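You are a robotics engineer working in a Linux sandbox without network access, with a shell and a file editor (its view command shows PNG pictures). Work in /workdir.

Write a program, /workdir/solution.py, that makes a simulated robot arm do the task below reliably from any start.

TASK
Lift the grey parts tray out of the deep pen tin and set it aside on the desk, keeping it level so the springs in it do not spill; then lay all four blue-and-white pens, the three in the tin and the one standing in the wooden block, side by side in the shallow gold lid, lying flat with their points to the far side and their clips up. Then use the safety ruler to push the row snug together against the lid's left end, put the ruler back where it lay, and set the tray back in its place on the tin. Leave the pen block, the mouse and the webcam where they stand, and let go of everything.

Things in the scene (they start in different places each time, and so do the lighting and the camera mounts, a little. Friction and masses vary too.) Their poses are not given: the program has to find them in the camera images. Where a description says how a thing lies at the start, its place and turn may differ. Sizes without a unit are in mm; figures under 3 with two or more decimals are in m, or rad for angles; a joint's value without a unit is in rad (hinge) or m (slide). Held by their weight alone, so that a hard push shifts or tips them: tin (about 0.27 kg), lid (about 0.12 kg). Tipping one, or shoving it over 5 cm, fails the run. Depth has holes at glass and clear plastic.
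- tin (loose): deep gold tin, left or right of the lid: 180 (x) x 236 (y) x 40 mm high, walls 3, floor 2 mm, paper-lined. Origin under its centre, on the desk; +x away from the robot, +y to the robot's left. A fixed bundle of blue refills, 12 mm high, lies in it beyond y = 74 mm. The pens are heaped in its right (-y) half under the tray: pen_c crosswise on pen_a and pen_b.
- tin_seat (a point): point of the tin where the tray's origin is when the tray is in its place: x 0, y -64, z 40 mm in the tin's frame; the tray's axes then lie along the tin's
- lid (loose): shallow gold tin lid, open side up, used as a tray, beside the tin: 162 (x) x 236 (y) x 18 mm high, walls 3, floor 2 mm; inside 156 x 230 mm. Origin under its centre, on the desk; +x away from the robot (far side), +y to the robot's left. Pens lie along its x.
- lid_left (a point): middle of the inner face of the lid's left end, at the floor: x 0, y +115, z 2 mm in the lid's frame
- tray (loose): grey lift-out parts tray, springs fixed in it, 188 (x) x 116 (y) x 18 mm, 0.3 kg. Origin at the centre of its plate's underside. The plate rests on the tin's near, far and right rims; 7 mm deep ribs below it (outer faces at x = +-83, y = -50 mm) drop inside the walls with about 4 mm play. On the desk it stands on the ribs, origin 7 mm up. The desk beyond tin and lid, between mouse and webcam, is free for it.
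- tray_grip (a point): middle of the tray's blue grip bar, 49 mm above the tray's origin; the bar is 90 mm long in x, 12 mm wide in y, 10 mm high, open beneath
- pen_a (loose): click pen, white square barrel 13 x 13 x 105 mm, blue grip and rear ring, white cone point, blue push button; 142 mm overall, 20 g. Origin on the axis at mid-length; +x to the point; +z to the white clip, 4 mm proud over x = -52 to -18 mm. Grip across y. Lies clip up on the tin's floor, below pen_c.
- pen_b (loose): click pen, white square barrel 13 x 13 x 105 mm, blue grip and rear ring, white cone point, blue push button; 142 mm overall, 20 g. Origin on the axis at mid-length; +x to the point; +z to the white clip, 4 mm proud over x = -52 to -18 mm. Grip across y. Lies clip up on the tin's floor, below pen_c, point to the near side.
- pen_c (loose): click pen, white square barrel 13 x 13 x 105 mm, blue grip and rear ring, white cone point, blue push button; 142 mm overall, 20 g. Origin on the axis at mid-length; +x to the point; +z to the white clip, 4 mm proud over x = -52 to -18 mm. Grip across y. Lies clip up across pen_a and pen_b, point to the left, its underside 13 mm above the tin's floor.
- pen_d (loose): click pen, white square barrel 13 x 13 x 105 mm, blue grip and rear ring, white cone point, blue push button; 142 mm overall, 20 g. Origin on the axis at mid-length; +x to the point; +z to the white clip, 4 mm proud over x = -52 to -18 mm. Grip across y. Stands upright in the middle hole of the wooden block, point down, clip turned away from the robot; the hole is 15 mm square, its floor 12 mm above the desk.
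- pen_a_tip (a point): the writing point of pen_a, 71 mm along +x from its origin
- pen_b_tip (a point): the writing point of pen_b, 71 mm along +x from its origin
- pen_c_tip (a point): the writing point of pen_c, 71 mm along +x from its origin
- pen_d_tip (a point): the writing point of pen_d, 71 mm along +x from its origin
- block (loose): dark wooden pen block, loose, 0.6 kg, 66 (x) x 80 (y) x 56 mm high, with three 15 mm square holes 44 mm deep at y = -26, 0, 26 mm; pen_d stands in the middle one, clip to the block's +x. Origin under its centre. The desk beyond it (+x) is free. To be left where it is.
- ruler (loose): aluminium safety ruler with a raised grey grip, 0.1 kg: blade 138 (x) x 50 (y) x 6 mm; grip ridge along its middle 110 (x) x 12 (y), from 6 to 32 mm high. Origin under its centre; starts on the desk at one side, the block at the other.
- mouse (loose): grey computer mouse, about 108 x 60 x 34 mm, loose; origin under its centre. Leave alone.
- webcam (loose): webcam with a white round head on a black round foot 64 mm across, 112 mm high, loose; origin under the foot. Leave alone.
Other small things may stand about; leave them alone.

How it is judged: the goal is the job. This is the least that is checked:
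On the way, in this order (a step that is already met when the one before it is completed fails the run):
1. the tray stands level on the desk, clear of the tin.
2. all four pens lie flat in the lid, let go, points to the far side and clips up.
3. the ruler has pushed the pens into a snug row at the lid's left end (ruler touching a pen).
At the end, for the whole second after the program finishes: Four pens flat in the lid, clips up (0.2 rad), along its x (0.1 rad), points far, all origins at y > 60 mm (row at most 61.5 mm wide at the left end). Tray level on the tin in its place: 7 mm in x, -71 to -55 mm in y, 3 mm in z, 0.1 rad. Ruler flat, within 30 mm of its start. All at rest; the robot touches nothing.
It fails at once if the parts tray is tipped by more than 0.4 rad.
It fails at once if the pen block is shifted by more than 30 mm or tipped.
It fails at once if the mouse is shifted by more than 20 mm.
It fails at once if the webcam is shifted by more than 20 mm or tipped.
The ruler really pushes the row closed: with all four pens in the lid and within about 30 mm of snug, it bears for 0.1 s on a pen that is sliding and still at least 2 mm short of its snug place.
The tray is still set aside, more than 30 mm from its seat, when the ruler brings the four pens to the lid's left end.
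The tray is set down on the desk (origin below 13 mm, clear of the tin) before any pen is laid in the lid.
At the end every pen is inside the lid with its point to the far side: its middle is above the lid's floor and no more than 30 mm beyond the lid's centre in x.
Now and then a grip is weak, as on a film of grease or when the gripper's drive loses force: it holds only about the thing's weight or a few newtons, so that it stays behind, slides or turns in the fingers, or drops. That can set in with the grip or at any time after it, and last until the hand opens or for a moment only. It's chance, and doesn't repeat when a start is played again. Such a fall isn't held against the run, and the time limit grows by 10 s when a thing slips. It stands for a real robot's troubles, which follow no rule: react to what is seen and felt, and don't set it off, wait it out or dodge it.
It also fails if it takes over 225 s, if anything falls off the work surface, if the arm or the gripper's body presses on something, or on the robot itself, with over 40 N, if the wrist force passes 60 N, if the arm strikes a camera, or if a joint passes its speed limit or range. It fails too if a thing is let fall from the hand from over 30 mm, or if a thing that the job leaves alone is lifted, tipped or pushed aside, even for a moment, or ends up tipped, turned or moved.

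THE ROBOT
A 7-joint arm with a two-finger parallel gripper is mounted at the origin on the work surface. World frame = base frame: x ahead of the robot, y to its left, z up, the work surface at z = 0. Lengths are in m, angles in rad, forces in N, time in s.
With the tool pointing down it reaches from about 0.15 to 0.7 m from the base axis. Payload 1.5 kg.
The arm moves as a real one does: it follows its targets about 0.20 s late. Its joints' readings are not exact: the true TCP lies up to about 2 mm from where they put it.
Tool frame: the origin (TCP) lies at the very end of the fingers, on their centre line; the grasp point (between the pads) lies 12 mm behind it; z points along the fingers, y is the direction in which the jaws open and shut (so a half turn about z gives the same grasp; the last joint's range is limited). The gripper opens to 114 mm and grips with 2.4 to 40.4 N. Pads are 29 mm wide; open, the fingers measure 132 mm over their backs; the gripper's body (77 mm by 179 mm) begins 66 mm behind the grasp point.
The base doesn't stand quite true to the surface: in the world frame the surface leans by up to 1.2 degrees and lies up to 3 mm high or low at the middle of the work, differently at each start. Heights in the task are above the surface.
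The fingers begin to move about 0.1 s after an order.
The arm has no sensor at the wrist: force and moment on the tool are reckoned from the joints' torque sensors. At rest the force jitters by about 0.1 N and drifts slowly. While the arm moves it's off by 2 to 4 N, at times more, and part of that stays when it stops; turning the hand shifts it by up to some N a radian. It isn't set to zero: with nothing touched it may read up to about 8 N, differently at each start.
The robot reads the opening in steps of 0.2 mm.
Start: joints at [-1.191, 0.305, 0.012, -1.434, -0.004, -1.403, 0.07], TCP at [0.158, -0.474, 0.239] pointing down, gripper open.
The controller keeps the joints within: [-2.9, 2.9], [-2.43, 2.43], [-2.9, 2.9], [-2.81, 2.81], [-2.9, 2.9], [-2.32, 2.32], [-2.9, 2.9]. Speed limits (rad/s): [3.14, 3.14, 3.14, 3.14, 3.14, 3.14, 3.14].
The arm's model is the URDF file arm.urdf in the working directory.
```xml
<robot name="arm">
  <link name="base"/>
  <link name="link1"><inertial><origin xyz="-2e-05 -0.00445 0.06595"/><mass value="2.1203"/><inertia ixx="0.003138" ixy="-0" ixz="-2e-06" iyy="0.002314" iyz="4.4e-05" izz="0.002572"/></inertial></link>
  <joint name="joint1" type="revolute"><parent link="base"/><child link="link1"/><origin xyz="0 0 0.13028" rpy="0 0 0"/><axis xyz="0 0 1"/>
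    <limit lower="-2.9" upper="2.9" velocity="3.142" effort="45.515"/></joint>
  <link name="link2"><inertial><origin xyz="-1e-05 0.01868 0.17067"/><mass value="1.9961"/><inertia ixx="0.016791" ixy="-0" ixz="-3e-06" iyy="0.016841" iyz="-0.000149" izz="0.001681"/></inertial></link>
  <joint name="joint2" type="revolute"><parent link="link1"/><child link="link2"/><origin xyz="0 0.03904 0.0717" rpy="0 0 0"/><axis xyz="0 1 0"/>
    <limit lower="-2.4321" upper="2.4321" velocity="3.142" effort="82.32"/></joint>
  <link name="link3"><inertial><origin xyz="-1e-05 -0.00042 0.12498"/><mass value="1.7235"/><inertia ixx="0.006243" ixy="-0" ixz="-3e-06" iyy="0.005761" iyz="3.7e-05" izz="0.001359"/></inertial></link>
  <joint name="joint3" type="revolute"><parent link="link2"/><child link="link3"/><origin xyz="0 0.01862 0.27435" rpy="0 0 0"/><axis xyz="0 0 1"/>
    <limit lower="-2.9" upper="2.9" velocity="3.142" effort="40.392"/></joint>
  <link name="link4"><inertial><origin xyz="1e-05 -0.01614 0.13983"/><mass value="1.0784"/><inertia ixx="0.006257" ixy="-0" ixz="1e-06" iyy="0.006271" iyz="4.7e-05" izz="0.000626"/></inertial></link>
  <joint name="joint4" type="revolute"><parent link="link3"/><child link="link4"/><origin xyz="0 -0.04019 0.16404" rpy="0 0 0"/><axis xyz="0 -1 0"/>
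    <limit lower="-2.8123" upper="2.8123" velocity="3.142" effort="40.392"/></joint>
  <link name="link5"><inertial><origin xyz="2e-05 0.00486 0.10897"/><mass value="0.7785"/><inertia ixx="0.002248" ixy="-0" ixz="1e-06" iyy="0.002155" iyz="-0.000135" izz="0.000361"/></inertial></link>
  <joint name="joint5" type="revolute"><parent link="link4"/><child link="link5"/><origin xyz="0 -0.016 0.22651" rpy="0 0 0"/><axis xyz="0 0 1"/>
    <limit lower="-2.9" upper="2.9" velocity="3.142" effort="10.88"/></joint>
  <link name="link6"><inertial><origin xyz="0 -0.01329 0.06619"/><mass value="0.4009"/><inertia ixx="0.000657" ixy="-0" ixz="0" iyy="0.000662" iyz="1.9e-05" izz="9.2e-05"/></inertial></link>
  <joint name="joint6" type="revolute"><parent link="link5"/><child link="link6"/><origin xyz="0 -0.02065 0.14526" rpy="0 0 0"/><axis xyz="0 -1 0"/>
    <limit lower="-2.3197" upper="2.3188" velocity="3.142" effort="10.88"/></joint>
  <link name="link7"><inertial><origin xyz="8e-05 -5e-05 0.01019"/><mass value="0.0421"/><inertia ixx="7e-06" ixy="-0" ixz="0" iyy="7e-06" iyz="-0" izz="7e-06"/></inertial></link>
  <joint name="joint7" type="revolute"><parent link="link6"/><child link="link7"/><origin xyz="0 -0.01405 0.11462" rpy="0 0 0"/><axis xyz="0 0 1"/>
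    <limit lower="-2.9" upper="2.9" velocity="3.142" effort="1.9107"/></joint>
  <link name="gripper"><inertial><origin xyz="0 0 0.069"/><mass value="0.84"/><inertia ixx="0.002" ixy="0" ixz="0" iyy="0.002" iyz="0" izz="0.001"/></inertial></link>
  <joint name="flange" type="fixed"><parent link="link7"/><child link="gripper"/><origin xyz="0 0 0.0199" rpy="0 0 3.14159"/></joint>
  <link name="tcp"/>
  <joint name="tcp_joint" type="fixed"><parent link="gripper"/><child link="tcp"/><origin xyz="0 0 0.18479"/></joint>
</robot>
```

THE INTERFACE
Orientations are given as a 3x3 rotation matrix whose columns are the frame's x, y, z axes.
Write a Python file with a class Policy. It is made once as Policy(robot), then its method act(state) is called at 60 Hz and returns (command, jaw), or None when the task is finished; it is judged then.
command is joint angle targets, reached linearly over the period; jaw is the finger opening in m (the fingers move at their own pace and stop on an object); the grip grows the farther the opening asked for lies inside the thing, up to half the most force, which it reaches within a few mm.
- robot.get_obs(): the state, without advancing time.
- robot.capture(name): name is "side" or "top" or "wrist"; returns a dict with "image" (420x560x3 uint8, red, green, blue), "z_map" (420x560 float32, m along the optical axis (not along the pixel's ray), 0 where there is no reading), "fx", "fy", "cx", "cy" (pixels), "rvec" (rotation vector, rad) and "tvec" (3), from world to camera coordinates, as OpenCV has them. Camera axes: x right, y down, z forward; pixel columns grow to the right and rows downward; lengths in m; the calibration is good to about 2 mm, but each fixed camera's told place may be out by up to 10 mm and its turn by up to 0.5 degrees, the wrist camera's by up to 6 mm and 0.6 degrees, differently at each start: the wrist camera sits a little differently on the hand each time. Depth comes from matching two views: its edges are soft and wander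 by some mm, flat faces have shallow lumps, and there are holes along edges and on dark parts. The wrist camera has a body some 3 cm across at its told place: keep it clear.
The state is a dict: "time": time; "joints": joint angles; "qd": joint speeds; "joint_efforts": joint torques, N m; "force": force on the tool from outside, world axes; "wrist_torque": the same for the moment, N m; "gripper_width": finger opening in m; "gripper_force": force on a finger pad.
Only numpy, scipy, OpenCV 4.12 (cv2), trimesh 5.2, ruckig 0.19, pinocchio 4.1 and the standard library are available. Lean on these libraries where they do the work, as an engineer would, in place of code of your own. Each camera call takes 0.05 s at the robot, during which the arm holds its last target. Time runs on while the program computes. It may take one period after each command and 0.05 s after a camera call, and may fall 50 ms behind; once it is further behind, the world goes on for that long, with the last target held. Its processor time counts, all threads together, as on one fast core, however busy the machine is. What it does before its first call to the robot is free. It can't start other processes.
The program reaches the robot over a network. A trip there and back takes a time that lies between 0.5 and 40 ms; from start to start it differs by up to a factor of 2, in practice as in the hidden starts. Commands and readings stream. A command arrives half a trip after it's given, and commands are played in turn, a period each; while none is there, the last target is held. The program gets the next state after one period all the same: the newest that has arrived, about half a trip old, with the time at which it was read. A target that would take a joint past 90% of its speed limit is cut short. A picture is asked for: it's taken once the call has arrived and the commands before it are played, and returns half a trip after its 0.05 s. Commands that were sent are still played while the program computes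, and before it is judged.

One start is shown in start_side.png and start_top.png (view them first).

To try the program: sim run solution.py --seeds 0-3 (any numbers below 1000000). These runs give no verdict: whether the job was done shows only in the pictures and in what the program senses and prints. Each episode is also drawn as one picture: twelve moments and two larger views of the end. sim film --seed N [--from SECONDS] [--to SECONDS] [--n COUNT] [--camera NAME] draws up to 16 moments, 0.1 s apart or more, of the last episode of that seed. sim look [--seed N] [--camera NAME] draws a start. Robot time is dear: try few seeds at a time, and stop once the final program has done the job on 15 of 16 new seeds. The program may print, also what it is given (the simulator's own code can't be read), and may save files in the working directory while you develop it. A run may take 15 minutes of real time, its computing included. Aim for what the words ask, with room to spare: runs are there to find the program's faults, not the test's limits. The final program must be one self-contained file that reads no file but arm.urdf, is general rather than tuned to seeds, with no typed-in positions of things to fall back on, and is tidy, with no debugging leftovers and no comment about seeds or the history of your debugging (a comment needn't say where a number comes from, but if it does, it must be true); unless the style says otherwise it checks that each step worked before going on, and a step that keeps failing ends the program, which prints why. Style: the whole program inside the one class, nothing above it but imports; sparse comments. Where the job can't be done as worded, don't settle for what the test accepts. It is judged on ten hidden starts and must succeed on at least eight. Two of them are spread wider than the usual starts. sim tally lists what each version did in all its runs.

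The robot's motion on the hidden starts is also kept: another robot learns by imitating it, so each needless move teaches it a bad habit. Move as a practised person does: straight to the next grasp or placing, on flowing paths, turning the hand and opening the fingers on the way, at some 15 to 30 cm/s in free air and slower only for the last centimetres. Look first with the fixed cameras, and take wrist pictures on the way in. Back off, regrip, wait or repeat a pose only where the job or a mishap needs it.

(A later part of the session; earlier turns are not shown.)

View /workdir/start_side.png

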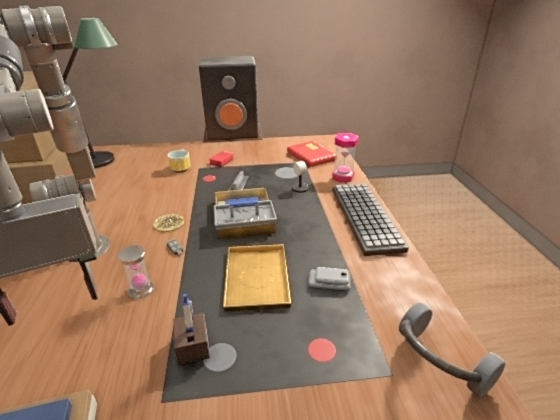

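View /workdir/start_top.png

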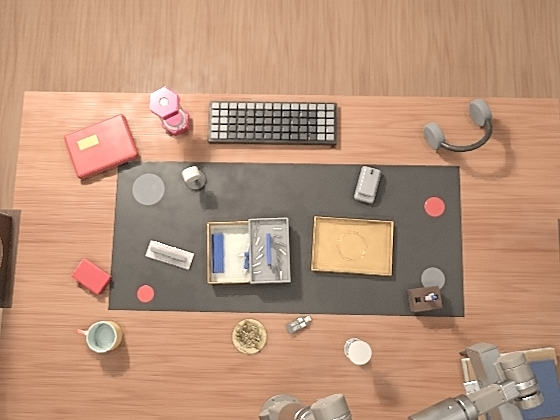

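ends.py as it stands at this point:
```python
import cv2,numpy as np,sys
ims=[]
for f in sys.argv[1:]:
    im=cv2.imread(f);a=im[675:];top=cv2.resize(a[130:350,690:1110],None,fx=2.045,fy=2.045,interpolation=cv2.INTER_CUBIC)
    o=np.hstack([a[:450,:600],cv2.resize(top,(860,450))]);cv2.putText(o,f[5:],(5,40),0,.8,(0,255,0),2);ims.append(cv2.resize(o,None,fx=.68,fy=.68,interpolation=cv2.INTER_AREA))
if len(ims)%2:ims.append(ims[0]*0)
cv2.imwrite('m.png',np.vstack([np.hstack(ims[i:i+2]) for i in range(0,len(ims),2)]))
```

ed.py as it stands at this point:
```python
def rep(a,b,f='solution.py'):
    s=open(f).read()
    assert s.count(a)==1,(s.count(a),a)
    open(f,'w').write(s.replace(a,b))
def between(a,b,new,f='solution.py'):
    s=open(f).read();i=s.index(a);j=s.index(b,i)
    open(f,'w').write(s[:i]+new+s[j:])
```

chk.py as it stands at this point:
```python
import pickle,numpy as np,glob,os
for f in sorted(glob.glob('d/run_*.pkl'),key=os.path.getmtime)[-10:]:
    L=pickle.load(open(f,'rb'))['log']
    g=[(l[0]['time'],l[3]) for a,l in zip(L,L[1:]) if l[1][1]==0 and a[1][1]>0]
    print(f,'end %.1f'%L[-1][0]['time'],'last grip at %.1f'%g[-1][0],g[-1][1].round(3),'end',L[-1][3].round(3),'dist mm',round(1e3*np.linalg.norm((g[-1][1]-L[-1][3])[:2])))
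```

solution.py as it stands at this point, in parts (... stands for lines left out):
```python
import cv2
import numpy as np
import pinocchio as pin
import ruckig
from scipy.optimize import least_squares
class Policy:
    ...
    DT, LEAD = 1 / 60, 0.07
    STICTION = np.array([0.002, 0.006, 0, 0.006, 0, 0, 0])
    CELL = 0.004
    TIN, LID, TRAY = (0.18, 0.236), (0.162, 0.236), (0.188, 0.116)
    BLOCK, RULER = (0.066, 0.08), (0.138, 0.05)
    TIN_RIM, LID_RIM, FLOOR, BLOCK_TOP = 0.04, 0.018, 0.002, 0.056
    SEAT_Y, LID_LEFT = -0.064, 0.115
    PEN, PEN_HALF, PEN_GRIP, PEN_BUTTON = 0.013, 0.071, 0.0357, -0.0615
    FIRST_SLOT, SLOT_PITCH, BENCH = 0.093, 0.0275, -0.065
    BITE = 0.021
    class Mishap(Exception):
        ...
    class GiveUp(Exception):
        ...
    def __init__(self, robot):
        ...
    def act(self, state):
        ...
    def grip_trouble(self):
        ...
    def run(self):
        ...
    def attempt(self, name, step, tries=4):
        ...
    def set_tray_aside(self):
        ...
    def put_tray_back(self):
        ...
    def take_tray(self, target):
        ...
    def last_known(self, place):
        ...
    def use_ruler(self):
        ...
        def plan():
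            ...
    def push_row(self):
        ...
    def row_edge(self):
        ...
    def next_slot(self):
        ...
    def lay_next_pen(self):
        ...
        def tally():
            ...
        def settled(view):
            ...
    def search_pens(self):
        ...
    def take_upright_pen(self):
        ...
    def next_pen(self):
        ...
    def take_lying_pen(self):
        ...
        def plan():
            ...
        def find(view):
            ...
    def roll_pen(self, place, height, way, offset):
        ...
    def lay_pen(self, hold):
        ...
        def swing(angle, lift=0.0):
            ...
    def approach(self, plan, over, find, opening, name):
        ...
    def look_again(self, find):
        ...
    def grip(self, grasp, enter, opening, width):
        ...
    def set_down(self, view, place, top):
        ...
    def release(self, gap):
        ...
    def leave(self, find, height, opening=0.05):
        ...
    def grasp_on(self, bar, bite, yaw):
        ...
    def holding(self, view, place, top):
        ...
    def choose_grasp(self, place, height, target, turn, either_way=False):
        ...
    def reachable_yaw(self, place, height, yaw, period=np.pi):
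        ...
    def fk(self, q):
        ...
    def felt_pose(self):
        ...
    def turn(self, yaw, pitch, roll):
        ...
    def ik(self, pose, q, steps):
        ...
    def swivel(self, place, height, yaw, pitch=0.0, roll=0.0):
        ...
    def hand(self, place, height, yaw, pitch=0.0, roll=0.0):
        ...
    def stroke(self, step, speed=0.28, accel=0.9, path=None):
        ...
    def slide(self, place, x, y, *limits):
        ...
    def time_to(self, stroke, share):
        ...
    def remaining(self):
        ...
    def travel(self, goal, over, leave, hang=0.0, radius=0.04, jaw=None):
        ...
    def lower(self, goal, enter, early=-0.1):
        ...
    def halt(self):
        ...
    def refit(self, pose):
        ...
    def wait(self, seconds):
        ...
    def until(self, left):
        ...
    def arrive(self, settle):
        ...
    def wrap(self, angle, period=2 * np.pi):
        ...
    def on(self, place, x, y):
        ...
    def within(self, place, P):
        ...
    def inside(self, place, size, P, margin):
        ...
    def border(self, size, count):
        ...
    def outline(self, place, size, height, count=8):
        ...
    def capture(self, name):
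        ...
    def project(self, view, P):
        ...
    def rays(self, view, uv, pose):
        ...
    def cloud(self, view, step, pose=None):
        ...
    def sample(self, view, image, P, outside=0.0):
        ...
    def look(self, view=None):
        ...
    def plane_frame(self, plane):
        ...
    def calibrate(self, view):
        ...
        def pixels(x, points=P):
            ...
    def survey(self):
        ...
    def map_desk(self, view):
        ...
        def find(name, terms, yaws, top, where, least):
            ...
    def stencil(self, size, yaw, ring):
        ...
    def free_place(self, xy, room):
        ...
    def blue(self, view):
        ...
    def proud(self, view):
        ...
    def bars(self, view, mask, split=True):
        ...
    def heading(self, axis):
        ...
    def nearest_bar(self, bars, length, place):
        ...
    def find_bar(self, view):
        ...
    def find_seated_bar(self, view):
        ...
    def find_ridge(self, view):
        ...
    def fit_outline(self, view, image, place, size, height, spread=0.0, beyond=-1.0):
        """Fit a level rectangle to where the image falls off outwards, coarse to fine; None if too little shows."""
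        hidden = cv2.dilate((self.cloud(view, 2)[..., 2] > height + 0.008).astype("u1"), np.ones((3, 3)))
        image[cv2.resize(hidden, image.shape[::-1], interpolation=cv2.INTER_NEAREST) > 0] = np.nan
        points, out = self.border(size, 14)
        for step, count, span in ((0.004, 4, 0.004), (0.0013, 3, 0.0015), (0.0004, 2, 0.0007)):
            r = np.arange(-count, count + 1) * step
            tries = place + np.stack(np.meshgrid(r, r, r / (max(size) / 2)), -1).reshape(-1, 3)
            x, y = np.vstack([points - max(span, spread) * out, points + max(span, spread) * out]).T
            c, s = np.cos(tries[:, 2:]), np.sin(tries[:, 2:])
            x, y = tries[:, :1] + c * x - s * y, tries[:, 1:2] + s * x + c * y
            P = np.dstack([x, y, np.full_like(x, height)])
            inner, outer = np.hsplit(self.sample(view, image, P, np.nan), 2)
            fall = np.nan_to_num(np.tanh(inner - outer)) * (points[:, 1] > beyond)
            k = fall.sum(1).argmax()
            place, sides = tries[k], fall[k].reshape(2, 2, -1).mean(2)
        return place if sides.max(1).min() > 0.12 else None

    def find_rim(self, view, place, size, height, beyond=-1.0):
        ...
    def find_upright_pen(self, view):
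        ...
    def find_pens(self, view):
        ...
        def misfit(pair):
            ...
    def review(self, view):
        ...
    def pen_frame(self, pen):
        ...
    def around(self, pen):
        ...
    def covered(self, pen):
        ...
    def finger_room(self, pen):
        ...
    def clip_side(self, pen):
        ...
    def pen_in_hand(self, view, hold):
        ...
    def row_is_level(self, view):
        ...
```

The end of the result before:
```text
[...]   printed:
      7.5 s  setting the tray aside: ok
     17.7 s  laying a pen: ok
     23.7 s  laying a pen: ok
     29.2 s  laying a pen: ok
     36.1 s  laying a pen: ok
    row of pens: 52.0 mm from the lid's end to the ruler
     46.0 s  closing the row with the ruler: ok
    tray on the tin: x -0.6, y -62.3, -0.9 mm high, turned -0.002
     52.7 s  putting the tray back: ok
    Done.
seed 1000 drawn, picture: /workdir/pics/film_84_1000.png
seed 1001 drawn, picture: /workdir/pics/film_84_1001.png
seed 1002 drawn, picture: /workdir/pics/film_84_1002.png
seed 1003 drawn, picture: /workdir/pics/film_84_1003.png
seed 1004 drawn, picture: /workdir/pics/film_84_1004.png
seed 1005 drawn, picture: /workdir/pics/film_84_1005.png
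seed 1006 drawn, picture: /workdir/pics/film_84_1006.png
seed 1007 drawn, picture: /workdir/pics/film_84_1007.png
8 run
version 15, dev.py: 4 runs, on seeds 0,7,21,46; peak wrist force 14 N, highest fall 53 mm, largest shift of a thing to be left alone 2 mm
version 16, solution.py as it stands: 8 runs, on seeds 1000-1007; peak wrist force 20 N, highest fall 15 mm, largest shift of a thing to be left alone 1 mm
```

```bash
cd /workdir && python3 ends.py pics/film_84_*.png; sim film --seed 1005 --from 13 --to 20 --n 16 --camera wrist; sim film --seed 1003 --from 10 --to 21 --n 16 --camera wrist
```

View /workdir/m.png

```text
picture: /workdir/pics/part_2_1005.png
picture: /workdir/pics/part_3_1003.png
```

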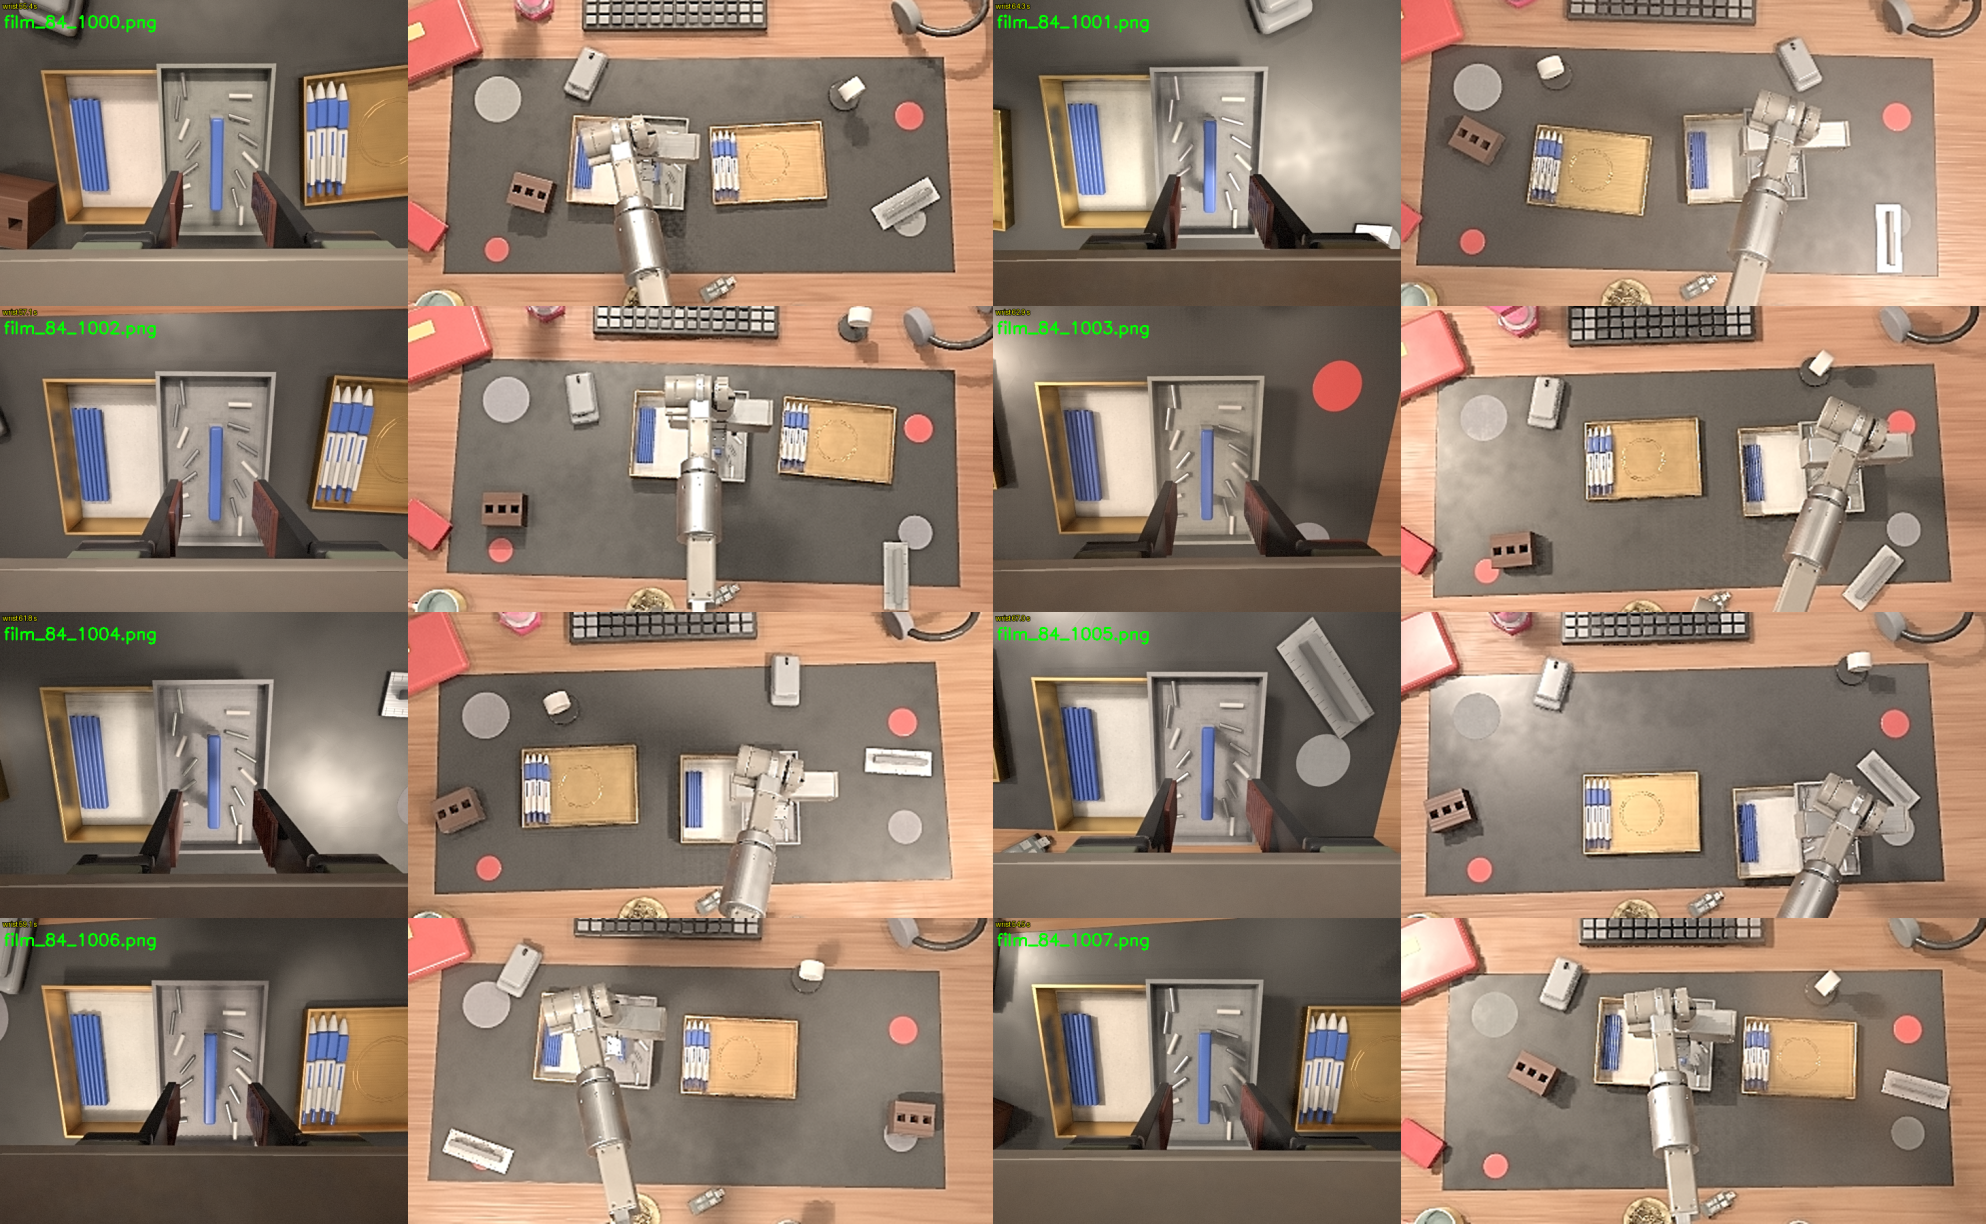

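View /workdir/pics/part_2_1005.png

View /workdir/pics/part_3_1003.png

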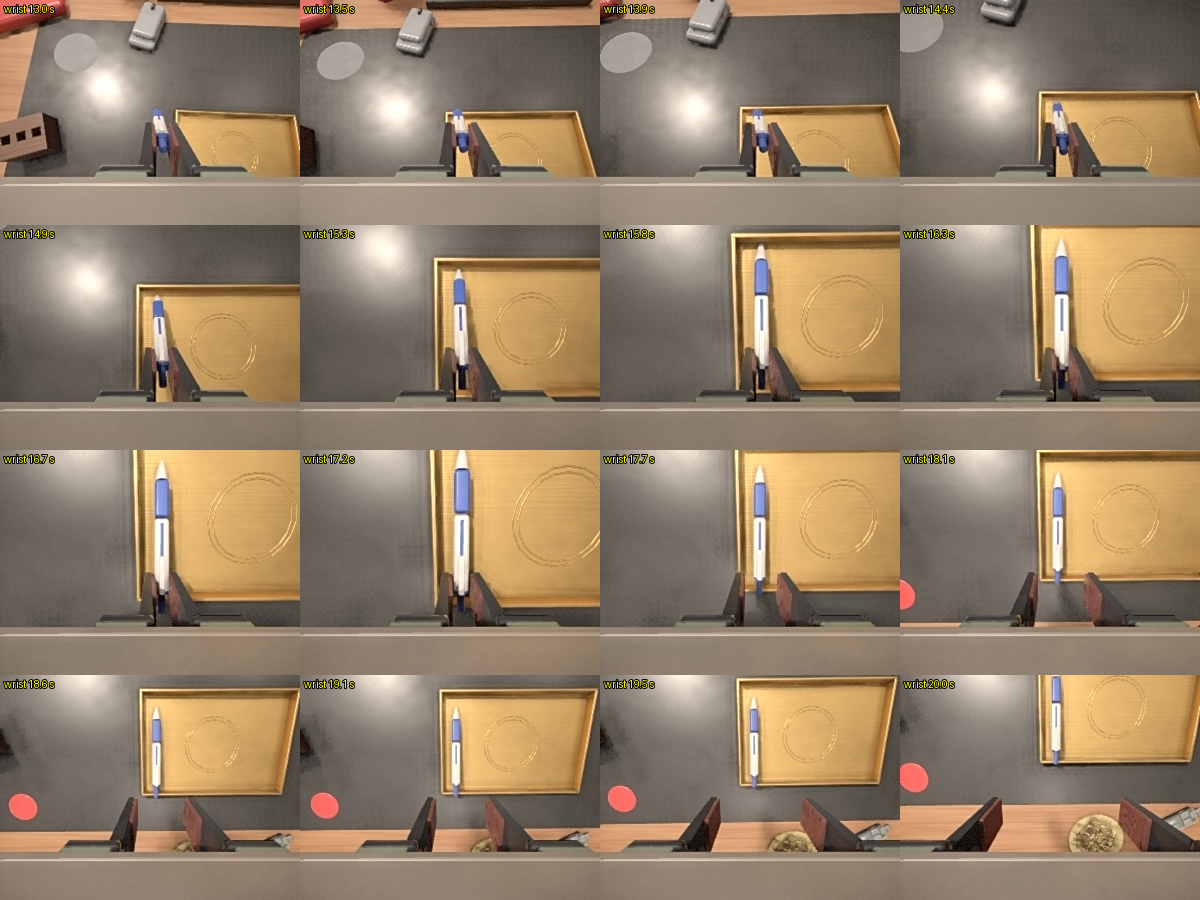

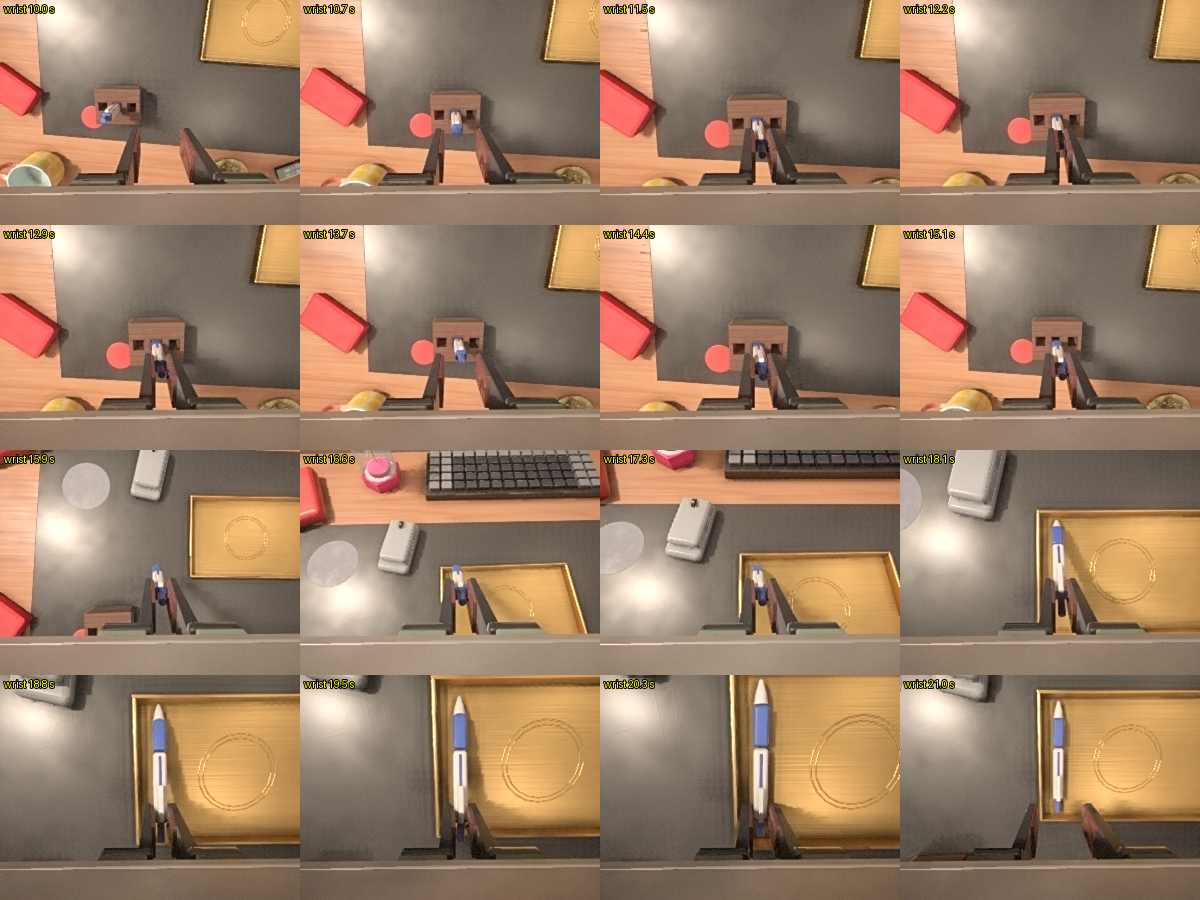

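```bash
cd /workdir && cat > x1.py <<'E'

_Q=Policy
class Policy(_Q):
    def find_rim(s,v,p,*a,**k):
        r=super().find_rim(v,p,*a,**k);print('DBG %.1f rim'%s.state['time'],(p*1e3).round(1),(r*1e3).round(1));return r
    def run(s):
        s.survey()
        yield from s.attempt("t", s.set_tray_aside)
        yield from s.attempt("p", s.lay_next_pen)
E
python3 mk.py x1.py; sim run dev.py --seeds 1005 | cut -c1-200
```

```text
seed 1005: ran (26.23 s, 0.25 s of it while the program computed)
  peaks (forces smoothed over 0.04 s; joint_speed as a share of its limit): {'wrist_N': 19.41, 'joint_speed': 0.46}
  printed:
    DBG 0.0 travel [ 0.402 -0.301  0.115  0.     0.     0.     0.   ]
    DBG 3.2 travel [ 0.651 -0.222  0.07   0.     0.     0.     0.   ]
      6.4 s  t: ok
    DBG 6.4 travel [ 0.467  0.481  0.172  0.12   0.     0.    -0.   ]
    DBG 10.9 travel [ 0.462  0.186  0.125  0.    -0.621  0.    -0.   ]
    DBG 12.9 rim [454.2  93.    0. ] [457.3  83.7  -3.4]
    DBG 15.5 rim [457.3  83.7  -3.4] [443.   84.3  -7.6]
    DBG inhand -0.0481 0.33
    DBG 17.6 pens [((0, 93, 14), 0.01, 1, '')]
    LOOK AGAIN 17.6
    DBG 18.6 pens [((-1, 93, 14), 0.01, 1, '')]
     18.6 s  p: the pen does not lie as it should
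    SEARCH 18.9
    DBG 18.9 travel [ 0.341  0.178  0.13  -0.008  0.     0.    -0.   ]
    DBG 20.0 pens [((0, 94, 14), 0.0, 1, '')]
    DBG 20.0 travel [ 0.444  0.178  0.06  -0.005  0.     0.    -0.   ]
    DBG 20.8 rim [443.   84.3  -7.6] [456.9  84.4   3.4]
    DBG 20.8 pens [((-13, 93, 14), -0.0, 1, '')]
    DBG 22.2 travel [ 0.425  0.177  0.04   0.003 -0.     0.    -0.   ]
    DBG 23.1 rim [456.9  84.4   3.4] [456.1  84.1   7.6]
    DBG inhand -0.0311 0.00
    DBG 23.1 pens [((-3, 93, 65), -0.01, 1, '')]
    DBG 24.8 pens [((-1, 93, 8), -0.0, 1, '')]
     24.8 s  p: ok
    saved d/run_402_-301.pkl
seed 1005 drawn, picture: /workdir/pics/film_85_1005.png
1 run
```

```bash
cd /workdir && cat > r1.py <<'E'
exec(open('off.py').read())
d=__import__('ld').load('d/run_402_-301.pkl');r=R();p=Policy(r);S=d['shots'];ims=[]
r.d=dict(top=S[0][1],wrist=S[1][1]);p.state=S[1][2];p.survey()
for k,(n,c,st) in enumerate(S[2:]):
    r.d['wrist']=c;v=p.look()
    if abs(st['time']-15.5)<.1:
        im=cv2.resize(v['rgb'][...,::-1],None,fx=2,fy=2);g=v['rgb'].astype('f4')@np.array([1/80,0,-.6/80],'f4')
        for pl,col in (([.4573,.0837,-.003],(0,255,0)),([.443,.0843,-.0076],(0,0,255))):
            for u in p.project(v,p.outline(np.array(pl),p.LID,.018,14)):cv2.circle(im,tuple((u*2).astype(int).tolist()),2,col,-1)
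        cv2.imwrite('m.png',im)
E
python3 r1.py
```

View /workdir/m.png

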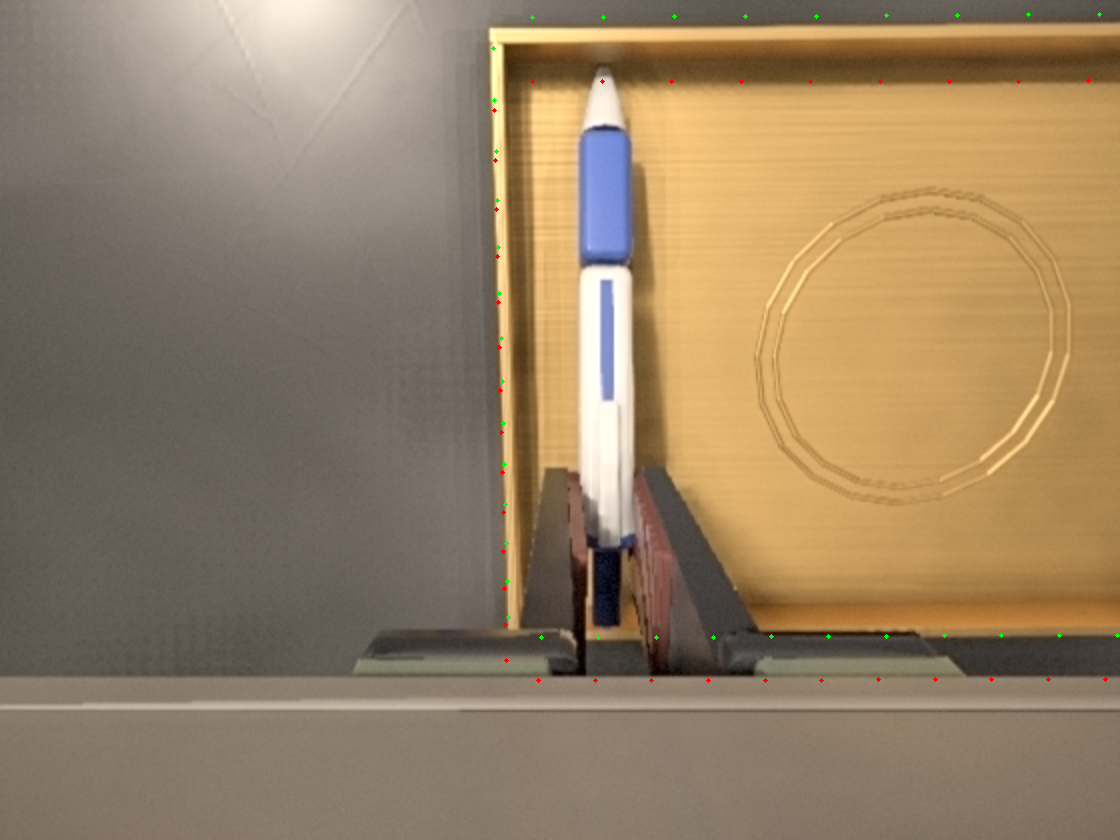

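```bash
cd /workdir && cp solution.py sol_v16.py && cat > e6.py <<'E'
from ed import *
between('        for step, count, span in ((0.004','    def find_rim','''        levels = ((0.004, 4, 0.004), (0.0013, 3, 0.0015), (0.0004, 2, 0.0007))

        def refine(best, levels):
            for step, count, span in levels:
                r = np.arange(-count, count + 1) * step
                tries = best + np.stack(np.meshgrid(r, r, r / (max(size) / 2)), -1).reshape(-1, 3)
                x, y = np.vstack([points - max(span, spread) * out, points + max(span, spread) * out]).T
                c, s = np.cos(tries[:, 2:]), np.sin(tries[:, 2:])
                x, y = tries[:, :1] + c * x - s * y, tries[:, 1:2] + s * x + c * y
                P = np.dstack([x, y, np.full_like(x, height)])
                inner, outer = np.hsplit(self.sample(view, image, P, np.nan), 2)
                fall = np.nan_to_num(np.tanh(inner - outer)) * (points[:, 1] > beyond)
                k = fall.sum(1).argmax()
                best = tries[k]
            return best, fall[k].reshape(2, 2, -1).mean(2)

        # The coarse search can be misled by shading, so one that starts close in competes with it.
        best, sides = max(refine(place, levels), refine(place, levels[1:]), key=lambda fit: fit[1].sum())
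        return best if sides.max(1).min() > 0.12 else None

''')
E
python3 e6.py; cat > r2.py <<'E'
exec(open('sol_v16.py').read());Old=Policy
exec(open('off.py').read())
import os
n=0
for f in sorted(glob.glob('d/run_*.pkl'),key=os.path.getmtime)[-16:]:
    d=__import__('ld').load(f);r=R();p=Policy(r);S=d['shots'];o=Old(r)
    r.d=dict(top=S[0][1],wrist=S[1][1]);p.state=S[1][2];p.survey();hist=[]
    for k,(nm,c,st) in enumerate(S[2:]):
        r.d['wrist']=c;v=p.look()
        if k==0:p.find_bar(v)
        t=v['tool'].translation
        for name,size,h in (('lid',p.LID,.018),('tin',p.TIN,.04)):
            pl=getattr(p,name)
            if not p.inside(pl,size,t,0) or k==0 or (name=='tin' and st['time']>S[-1][2]['time']-3):continue
            a,b=p.find_rim(v,pl,size,h),o.find_rim(v,pl,size,h);n+=1
            first=name not in hist;hist.append(name)
            if np.linalg.norm((a-b)[:2])>.0015 or (not first and np.linalg.norm((a-pl)[:2])>.003):print(f[6:-4],'%.1f'%st['time'],name,'prior',(pl*1e3).round(1),'new',(a*1e3).round(1),'old',(b*1e3).round(1))
            setattr(p,name,a)
print(n)
E
python3 r2.py
```

```text
479_24 54.3 lid prior [ 519.6 -207.   -87.6] new [ 522.6 -206.1  -84.2] old [ 522.6 -206.4  -84.2]
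443_-313 15.5 lid prior [462.9  70.8 -72.4] new [460.3  75.5 -69. ] old [460.2  75.7 -69. ]
622_-216 15.6 lid prior [562.2 123.7  96.1] new [578.2 126.9  95.3] old [578.2 126.9  95.3]
603_-192 19.2 lid prior [590.9 178.8 -76.3] new [589.2 181.4 -72. ] old [589.2 181.5 -72. ]
603_-192 61.3 lid prior [588.3 180.9 -67.8] new [590.5 183.9 -60.2] old [590.6 184.  -60.2]
603_-192 80.5 lid prior [592.4 185.6 -59.3] new [593.2 188.7 -55.9] old [593.2 188.7 -55.1]
402_-301 15.5 lid prior [457.3  83.7  -3.4] new [456.   84.2   4.2] old [443.   84.3  -7.6]
402_-301 17.6 lid prior [456.   84.2   4.2] new [456.   84.6  11.9] old [456.4  75.4   8.5]
402_-301 24.8 lid prior [456.2  84.4   7.6] new [455.8  84.4   4.2] old [456.2  75.1   4.2]
283
```

```bash
cd /workdir && cat > r1.py <<'E'
exec(open('off.py').read())
import os
ims=[]
for f in sorted(glob.glob('d/run_*.pkl'),key=os.path.getmtime)[-16:]:
    d=__import__('ld').load(f);r=R();p=Policy(r);S=d['shots']
    r.d=dict(top=S[0][1],wrist=S[1][1]);p.state=S[1][2];p.survey();got=[]
    for k,(n,c,st) in enumerate(S[2:]):
        r.d['wrist']=c;v=p.look()
        if k==0:p.find_bar(v);got=[p.lid.copy()]
        if k and p.inside(p.lid,p.LID,v['tool'].translation,0.02):
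            p.lid=p.find_rim(v,p.lid,p.LID,.018);got.append(p.lid.copy())
            if len(got)==2:v1=v
            if len(got)==4:break
    if len(got)<4:continue
    print(f,[((g-got[-1])*1e3).round(1) for g in got[:-1]])
    if np.linalg.norm((got[1]-got[-1])[:2])>.005:
        im=cv2.resize(v1['rgb'][...,::-1],None,fx=2,fy=2)
        for pl,col in zip((got[0],got[1],got[3]),((255,0,0),(0,0,255),(0,255,0))):
            for u in p.project(v1,p.outline(np.array(pl),p.LID,.018,14)):cv2.circle(im,tuple((u*2).astype(int).tolist()),2,col,-1)
        ims.append(im)
cv2.imwrite('m.png',np.hstack(ims[:2]))
E
python3 r1.py
```

View /workdir/m.png

```text
d/run_567_197.pkl [array([-4.5, -1.9, 11.9]), array([ 0.9, -0.6, -2.5]), array([ 0.4, -0.1,  4.2])]
d/run_479_24.pkl [array([-7.2, -0.6,  6.8]), array([ 0.8,  0.3, -4.2]), array([ 0. , -0.1,  3.4])]
d/run_515_27.pkl [array([-5.5, -1.9, 16.1]), array([ 0.8, -0.5, -3.4]), array([0. , 0. , 4.2])]
d/run_502_-166.pkl [array([2.2, 2.9, 2.5]), array([ 0.9, -0.6, -8.5]), array([ 0. ,  0. , -4.2])]
d/run_443_-313.pkl [array([ 0.7,  6.8, -7.6]), array([ 3.4, -5.2,  0. ]), array([ 0.8, -0.5,  3.4])]
d/run_545_197.pkl [array([-7.6,  2.6, -3.4]), array([ 0.4, -1.4, -3.4]), array([0. , 0. , 4.2])]
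d/run_448_-327.pkl [array([-7.4, 15.1, -0.8]), array([ 1.2, -0.9, -0.8]), array([0.4, 0. , 3.4])]
d/run_548_62.pkl [array([ -1.2,  -4.8, -25.4]), array([ 0.5, -0.9, -3.4]), array([ 0. ,  0. , -3.4])]
d/run_622_-216.pkl [array([ -9.8,   5.8, -14.4]), array([-16. ,  -3.6,   1.7]), array([ 0. , -0.4,  0.8])]
d/run_559_-317.pkl [array([-10.3,  10.3,  18.6]), array([ 0.4, -0.4, -3.4]), array([0. , 0. , 0.8])]
d/run_557_8.pkl [array([ -3.5,  -2.3, -48.3]), array([ 1.8, -0.9,  4.2]), array([0.5, 0.8, 0. ])]
d/run_564_-208.pkl [array([-2.5,  2.4, 24.6]), array([ 0.5, -0.6, -0.8]), array([0. , 0.4, 2.5])]
d/run_494_-124.pkl [array([ -4.5,   2. , -45.8]), array([ 0.4, -0.1,  0. ]), array([ 0.4, -0.5,  3.4])]
d/run_598_123.pkl [array([-7.1, -5.4,  7.6]), array([ 0. ,  0.8, -3.4]), array([ 0. , -0.5,  0. ])]
d/run_603_-192.pkl [array([ 2.6,  1.4, 76.3]), array([ 1.7, -2.6, -0. ]), array([0. , 0. , 4.2])]
d/run_402_-301.pkl [array([ -1.8,   8.4, -11.9]), array([  1.3,  -0.9, -15.3]), array([ 0. , -0.4, -7.6])]
```

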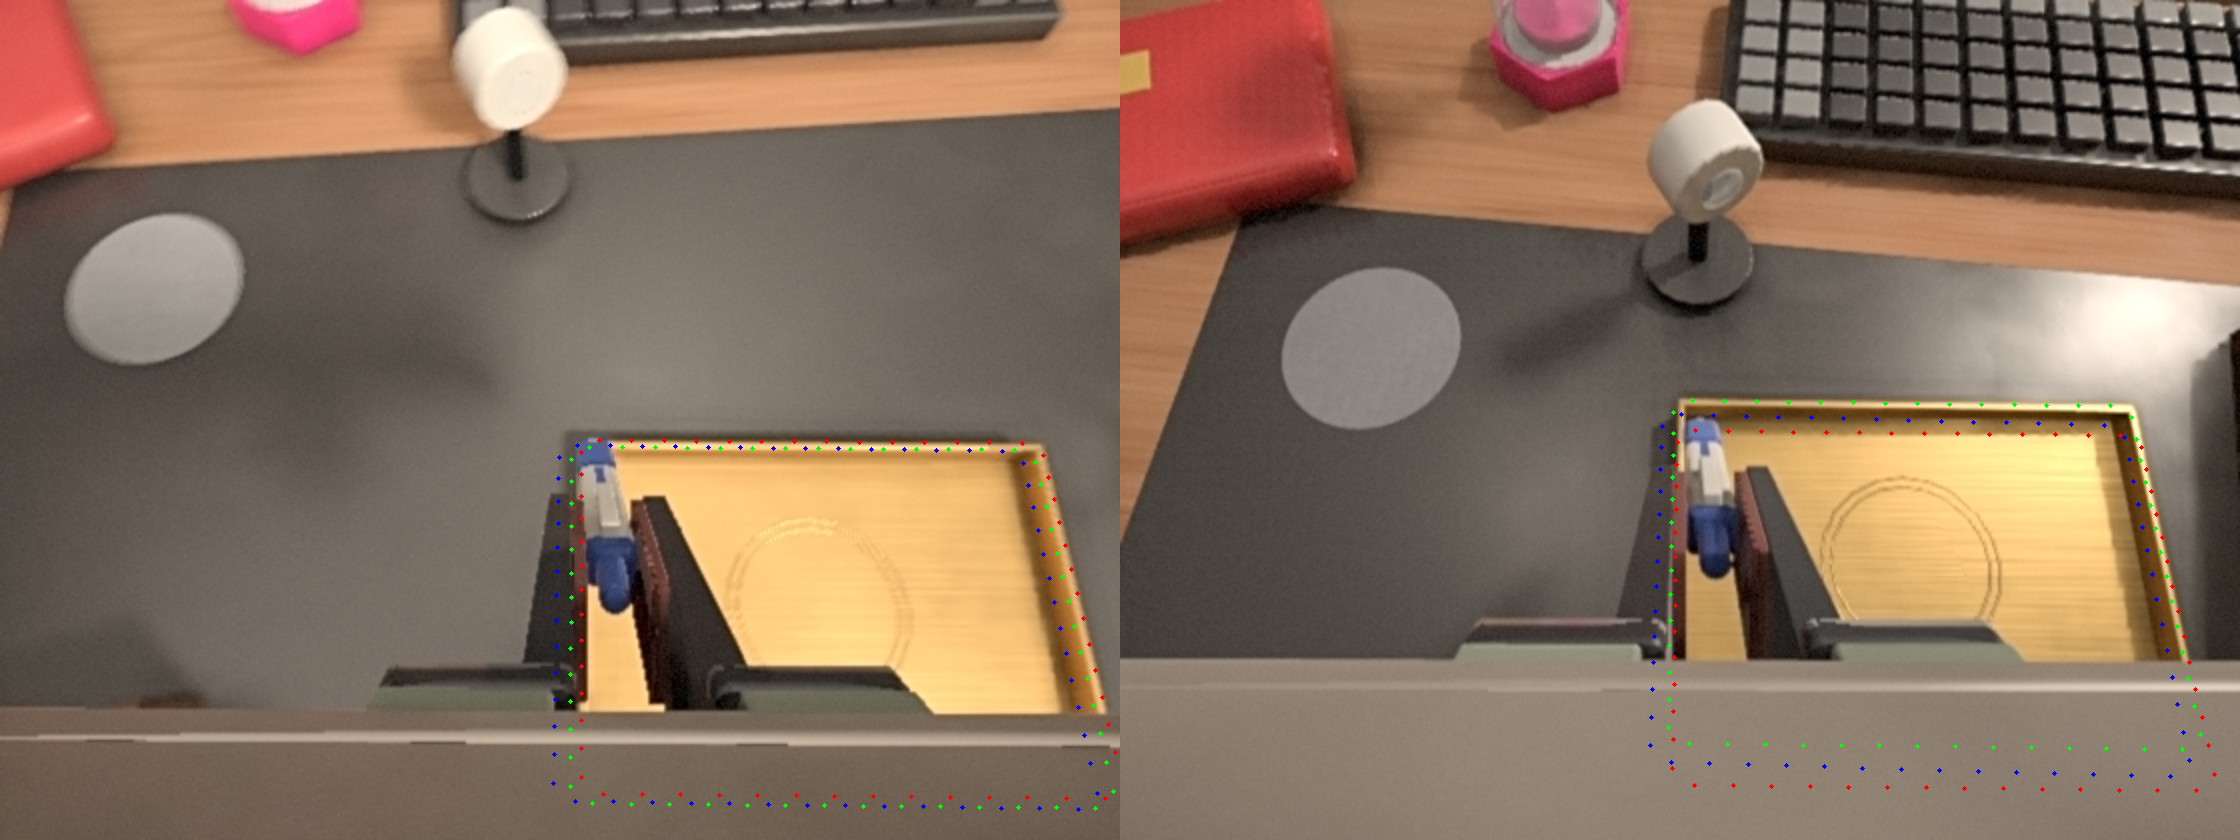

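```bash
cd /workdir && cat > r3.py <<'E'
exec(open('off.py').read())
import os,collections
g=np.random.default_rng(0)
def mk(p,view,size,height,beyond):
    rgb=view['rgb'].astype('f4');hid=cv2.dilate((p.cloud(view,2)[...,2]>height+.008).astype('u1'),np.ones((3,3)))
    hid=cv2.resize(hid,(560,420),interpolation=cv2.INTER_NEAREST)>0
    I=dict(g=rgb@np.array([1/80,0,-.6/80],'f4'),c=2*np.minimum(np.log((rgb[...,0]+10)/(rgb[...,2]+10)),.55))
    for i in I.values():i[hid]=np.nan
    points,out=p.border(size,14)
    def search(k,best,step,count,span):
        r=np.arange(-count,count+1)*step
        tries=best+np.stack(np.meshgrid(r,r,r/(max(size)/2)),-1).reshape(-1,3)
        x,y=np.vstack([points-span*out,points+span*out]).T;c,s=np.cos(tries[:,2:]),np.sin(tries[:,2:])
        x,y=tries[:,:1]+c*x-s*y,tries[:,1:2]+s*x+c*y
        a,b=np.hsplit(p.sample(view,I[k],np.dstack([x,y,np.full_like(x,height)]),np.nan),2)
        f=(np.nan_to_num(np.tanh(a-b))*(points[:,1]>beyond)).sum(1);return tries[f.argmax()],f.max()
    return search
res=collections.defaultdict(list)
for f in sorted(glob.glob('d/run_*.pkl'),key=os.path.getmtime)[-16:]:
    d=__import__('ld').load(f);r=R();p=Policy(r);S=d['shots']
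    r.d=dict(top=S[0][1],wrist=S[1][1]);p.state=S[1][2];p.survey()
    for k,(nm,c,st) in enumerate(S[2:]):
        r.d['wrist']=c;v=p.look()
        if k==0:p.find_bar(v)
        t=v['tool'].translation
        for name,size,h in (('lid',p.LID,.018),('tin',p.TIN,.04)):
            pl=getattr(p,name)
            if not p.inside(pl,size,t,0) or k==0:continue
            se=mk(p,v,size,h,.01 if name=='tin' and k>=len(S)-4 else -1)
            fine=lambda s:se('g',se('g',s,.0013,3,.0015)[0],.0004,2,.0007)
            ref=max(fine(se('g',pl,.002,9,.002)[0]),fine(pl),key=lambda a:a[1])[0];setattr(p,name,ref)
            for _ in range(2):
                s=ref+g.uniform(-1,1,3)*[.011,.011,.06]
                H=dict(p=fine(s),g=fine(se('g',s,.004,4,.004)[0]),c=fine(se('c',s,.004,4,.004)[0]),e=fine(se('g',s,.0025,6,.002)[0]))
                for var in ('g','pg','pc','pgc','e','pe'):
                    res[name,var].append(np.linalg.norm((max((H[x] for x in var),key=lambda a:a[1])[0]-ref)[:2]))
for k,v in res.items():print(k,len(v),(np.array(v)>.0025).sum(),(np.array(v)>.006).sum())
for a in ((.004,4,.004),(.0025,6,.002),(.0013,3,.0015)):
    t=time.process_time();[se('g',pl,*a) for _ in range(20)];print((time.process_time()-t)*50,'ms')
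E
python3 r3.py
```

```text
('lid', 'g') 454 5 5
('lid', 'pg') 454 4 4
('lid', 'pc') 454 1 1
('lid', 'pgc') 454 0 0
('lid', 'e') 454 2 2
('lid', 'pe') 454 1 1
('tin', 'g') 172 2 2
('tin', 'pg') 172 1 1
('tin', 'pc') 172 4 3
('tin', 'pgc') 172 1 1
('tin', 'e') 172 0 0
('tin', 'pe') 172 0 0
3.946794300000178 ms
13.968611849999846 ms
1.9039080999998959 ms
```

```bash
cd /workdir && sed -i 's/levels = ((0.004, 4, 0.004), /levels = ((0.0025, 6, 0.002), /' solution.py && python3 r1.py 2>&1 | cut -c1-130 | head -16; sim run solution.py --seeds 2000-2007 > f2.txt; grep -v ": ok" f2.txt | cut -c1-150; sim tally | tail -1
```

```text
d/run_567_197.pkl [array([-4.5, -2.1, 14.4]), array([ 0.9, -0.5,  0. ]), array([0., 0., 0.])]
d/run_479_24.pkl [array([-7.1, -0.5,  7.6]), array([ 0.8,  0.4, -3.4]), array([0. , 0. , 3.4])]
d/run_515_27.pkl [array([-5.8, -1.7, 10.2]), array([ 0.4, -0.5, -7.6]), array([-0.4,  0. , -3.4])]
d/run_502_-166.pkl [array([2.2, 3. , 2.5]), array([ 0.9, -0.5, -8.5]), array([ 0. ,  0.4, -4.2])]
d/run_443_-313.pkl [array([ 0.9,  6.9, -8.5]), array([ 3.8, -5.2, -4.2]), array([ 0.8, -0.5,  0. ])]
d/run_545_197.pkl [array([-7.5,  2.6, -4.2]), array([ 0.4, -1.2, -4.2]), array([0., 0., 0.])]
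d/run_448_-327.pkl [array([-7.4, 14.9,  0. ]), array([ 1.3, -1. ,  0. ]), array([ 0. , -0.5,  0. ])]
d/run_548_62.pkl [array([ -1.2,  -4.8, -25.4]), array([ 0.5, -0.9, -3.4]), array([ 0. ,  0. , -3.4])]
d/run_622_-216.pkl [array([ -9.9,   5.8, -11. ]), array([ 1.7, -1.7,  3.4]), array([ 0. , -0.4,  3.4])]
d/run_559_-317.pkl [array([-10.1,  10.4,  20.3]), array([ 0.4, -0.4, -0.8]), array([ 0.4, -0.4,  6.8])]
d/run_557_8.pkl [array([ -3.6,  -2.6, -50. ]), array([ 1.8, -0.9,  3.4]), array([0.5, 0.4, 0. ])]
d/run_564_-208.pkl [array([-2.5,  2.2, 25.4]), array([ 0.5, -0.8,  0. ]), array([0. , 0.4, 3.4])]
d/run_494_-124.pkl [array([ -4.5,   2. , -45.8]), array([0.5, 0. , 0. ]), array([ 0.5, -0.4,  3.4])]
d/run_598_123.pkl [array([-7.1, -5.1,  7.6]), array([0. , 0.8, 0. ]), array([ 0. , -0.5,  0. ])]
d/run_603_-192.pkl [array([ 2.5,  1.7, 77.1]), array([ 1.6, -2.1, -3.4]), array([0. , 0.4, 4.2])]
d/run_402_-301.pkl [array([-2. ,  8.6, -7.6]), array([ 0.9, -0.9, -7.6]), array([-0.4,  0. , -4.2])]
seed 2000: ran (89.11 s, 0.31 s of it while the program computed)
  peaks (forces smoothed over 0.04 s; joint_speed as a share of its limit): {'wrist_N': 30.64, 'joint_speed': 0.8}
  printed:
     19.0 s  laying a pen: the pen does not lie as it should
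     30.2 s  laying a pen: the pen does not lie as it should
     46.8 s  laying a pen: the pen does not lie as it should
     62.1 s  laying a pen: the pen is not in sight
     64.6 s  rolling a pen over
     68.1 s  laying a pen: the pen is not in sight
     71.4 s  laying a pen: the pen is not in sight
    Stopped: a pen is nowhere to be seen
seed 2001: ran (56.46 s, 0.49 s of it while the program computed)
  peaks (forces smoothed over 0.04 s; joint_speed as a share of its limit): {'wrist_N': 4.75, 'joint_speed': 0.58}
  printed:
    row of pens: 51.5 mm from the lid's end to the ruler
    tray on the tin: x 0.7, y -62.8, -0.5 mm high, turned 0.000
    Done.
seed 2002: ran (59.08 s, 0.26 s of it while the program computed)
  peaks (forces smoothed over 0.04 s; joint_speed as a share of its limit): {'wrist_N': 4.94, 'joint_speed': 0.58}
  printed:
    row of pens: 52.5 mm from the lid's end to the ruler
    tray on the tin: x -0.5, y -61.7, +0.1 mm high, turned 0.005
    Done.
seed 2003: ran (60.77 s, 0.38 s of it while the program computed)
  peaks (forces smoothed over 0.04 s; joint_speed as a share of its limit): {'wrist_N': 4.22, 'joint_speed': 0.61}
  printed:
    row of pens: 51.3 mm from the lid's end to the ruler
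    tray on the tin: x 2.1, y -61.1, -0.4 mm high, turned 0.006
    Done.
seed 2004: ran (56.13 s, 0.4 s of it while the program computed)
  peaks (forces smoothed over 0.04 s; joint_speed as a share of its limit): {'wrist_N': 5.62, 'joint_speed': 0.61}
  printed:
    row of pens: 51.8 mm from the lid's end to the ruler
    tray on the tin: x 0.9, y -61.1, -0.3 mm high, turned -0.002
    Done.
seed 2005: ran (60.18 s, 0.42 s of it while the program computed)
  peaks (forces smoothed over 0.04 s; joint_speed as a share of its limit): {'wrist_N': 4.41, 'joint_speed': 0.64}
  printed:
    row of pens: 51.0 mm from the lid's end to the ruler
    tray on the tin: x 0.3, y -62.5, -0.9 mm high, turned 0.004
    Done.
seed 2006: ran (60.54 s, 0.42 s of it while the program computed)
  peaks (forces smoothed over 0.04 s; joint_speed as a share of its limit): {'wrist_N': 3.91, 'joint_speed': 0.71}
  printed:
    row of pens: 52.4 mm from the lid's end to the ruler
    tray on the tin: x 0.1, y -62.1, -0.4 mm high, turned 0.000
    Done.
seed 2007: ran (56.42 s, 0.41 s of it while the program computed)
  peaks (forces smoothed over 0.04 s; joint_speed as a share of its limit): {'wrist_N': 5.67, 'joint_speed': 0.6}
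  printed:
    row of pens: 51.1 mm from the lid's end to the ruler
    tray on the tin: x 0.4, y -62.8, -0.5 mm high, turned 0.003
    Done.
seed 2000 drawn, picture: /workdir/pics/film_93_2000.png
seed 2001 drawn, picture: /workdir/pics/film_93_2001.png
seed 2002 drawn, picture: /workdir/pics/film_93_2002.png
seed 2003 drawn, picture: /workdir/pics/film_93_2003.png
seed 2004 drawn, picture: /workdir/pics/film_93_2004.png
seed 2005 drawn, picture: /workdir/pics/film_93_2005.png
seed 2006 drawn, picture: /workdir/pics/film_93_2006.png
seed 2007 drawn, picture: /workdir/pics/film_93_2007.png
8 run
version 18, solution.py as it stands: 8 runs, on seeds 2000-2007; peak wrist force 31 N, highest fall 5 mm, largest shift of a thing to be left alone 2 mm
```

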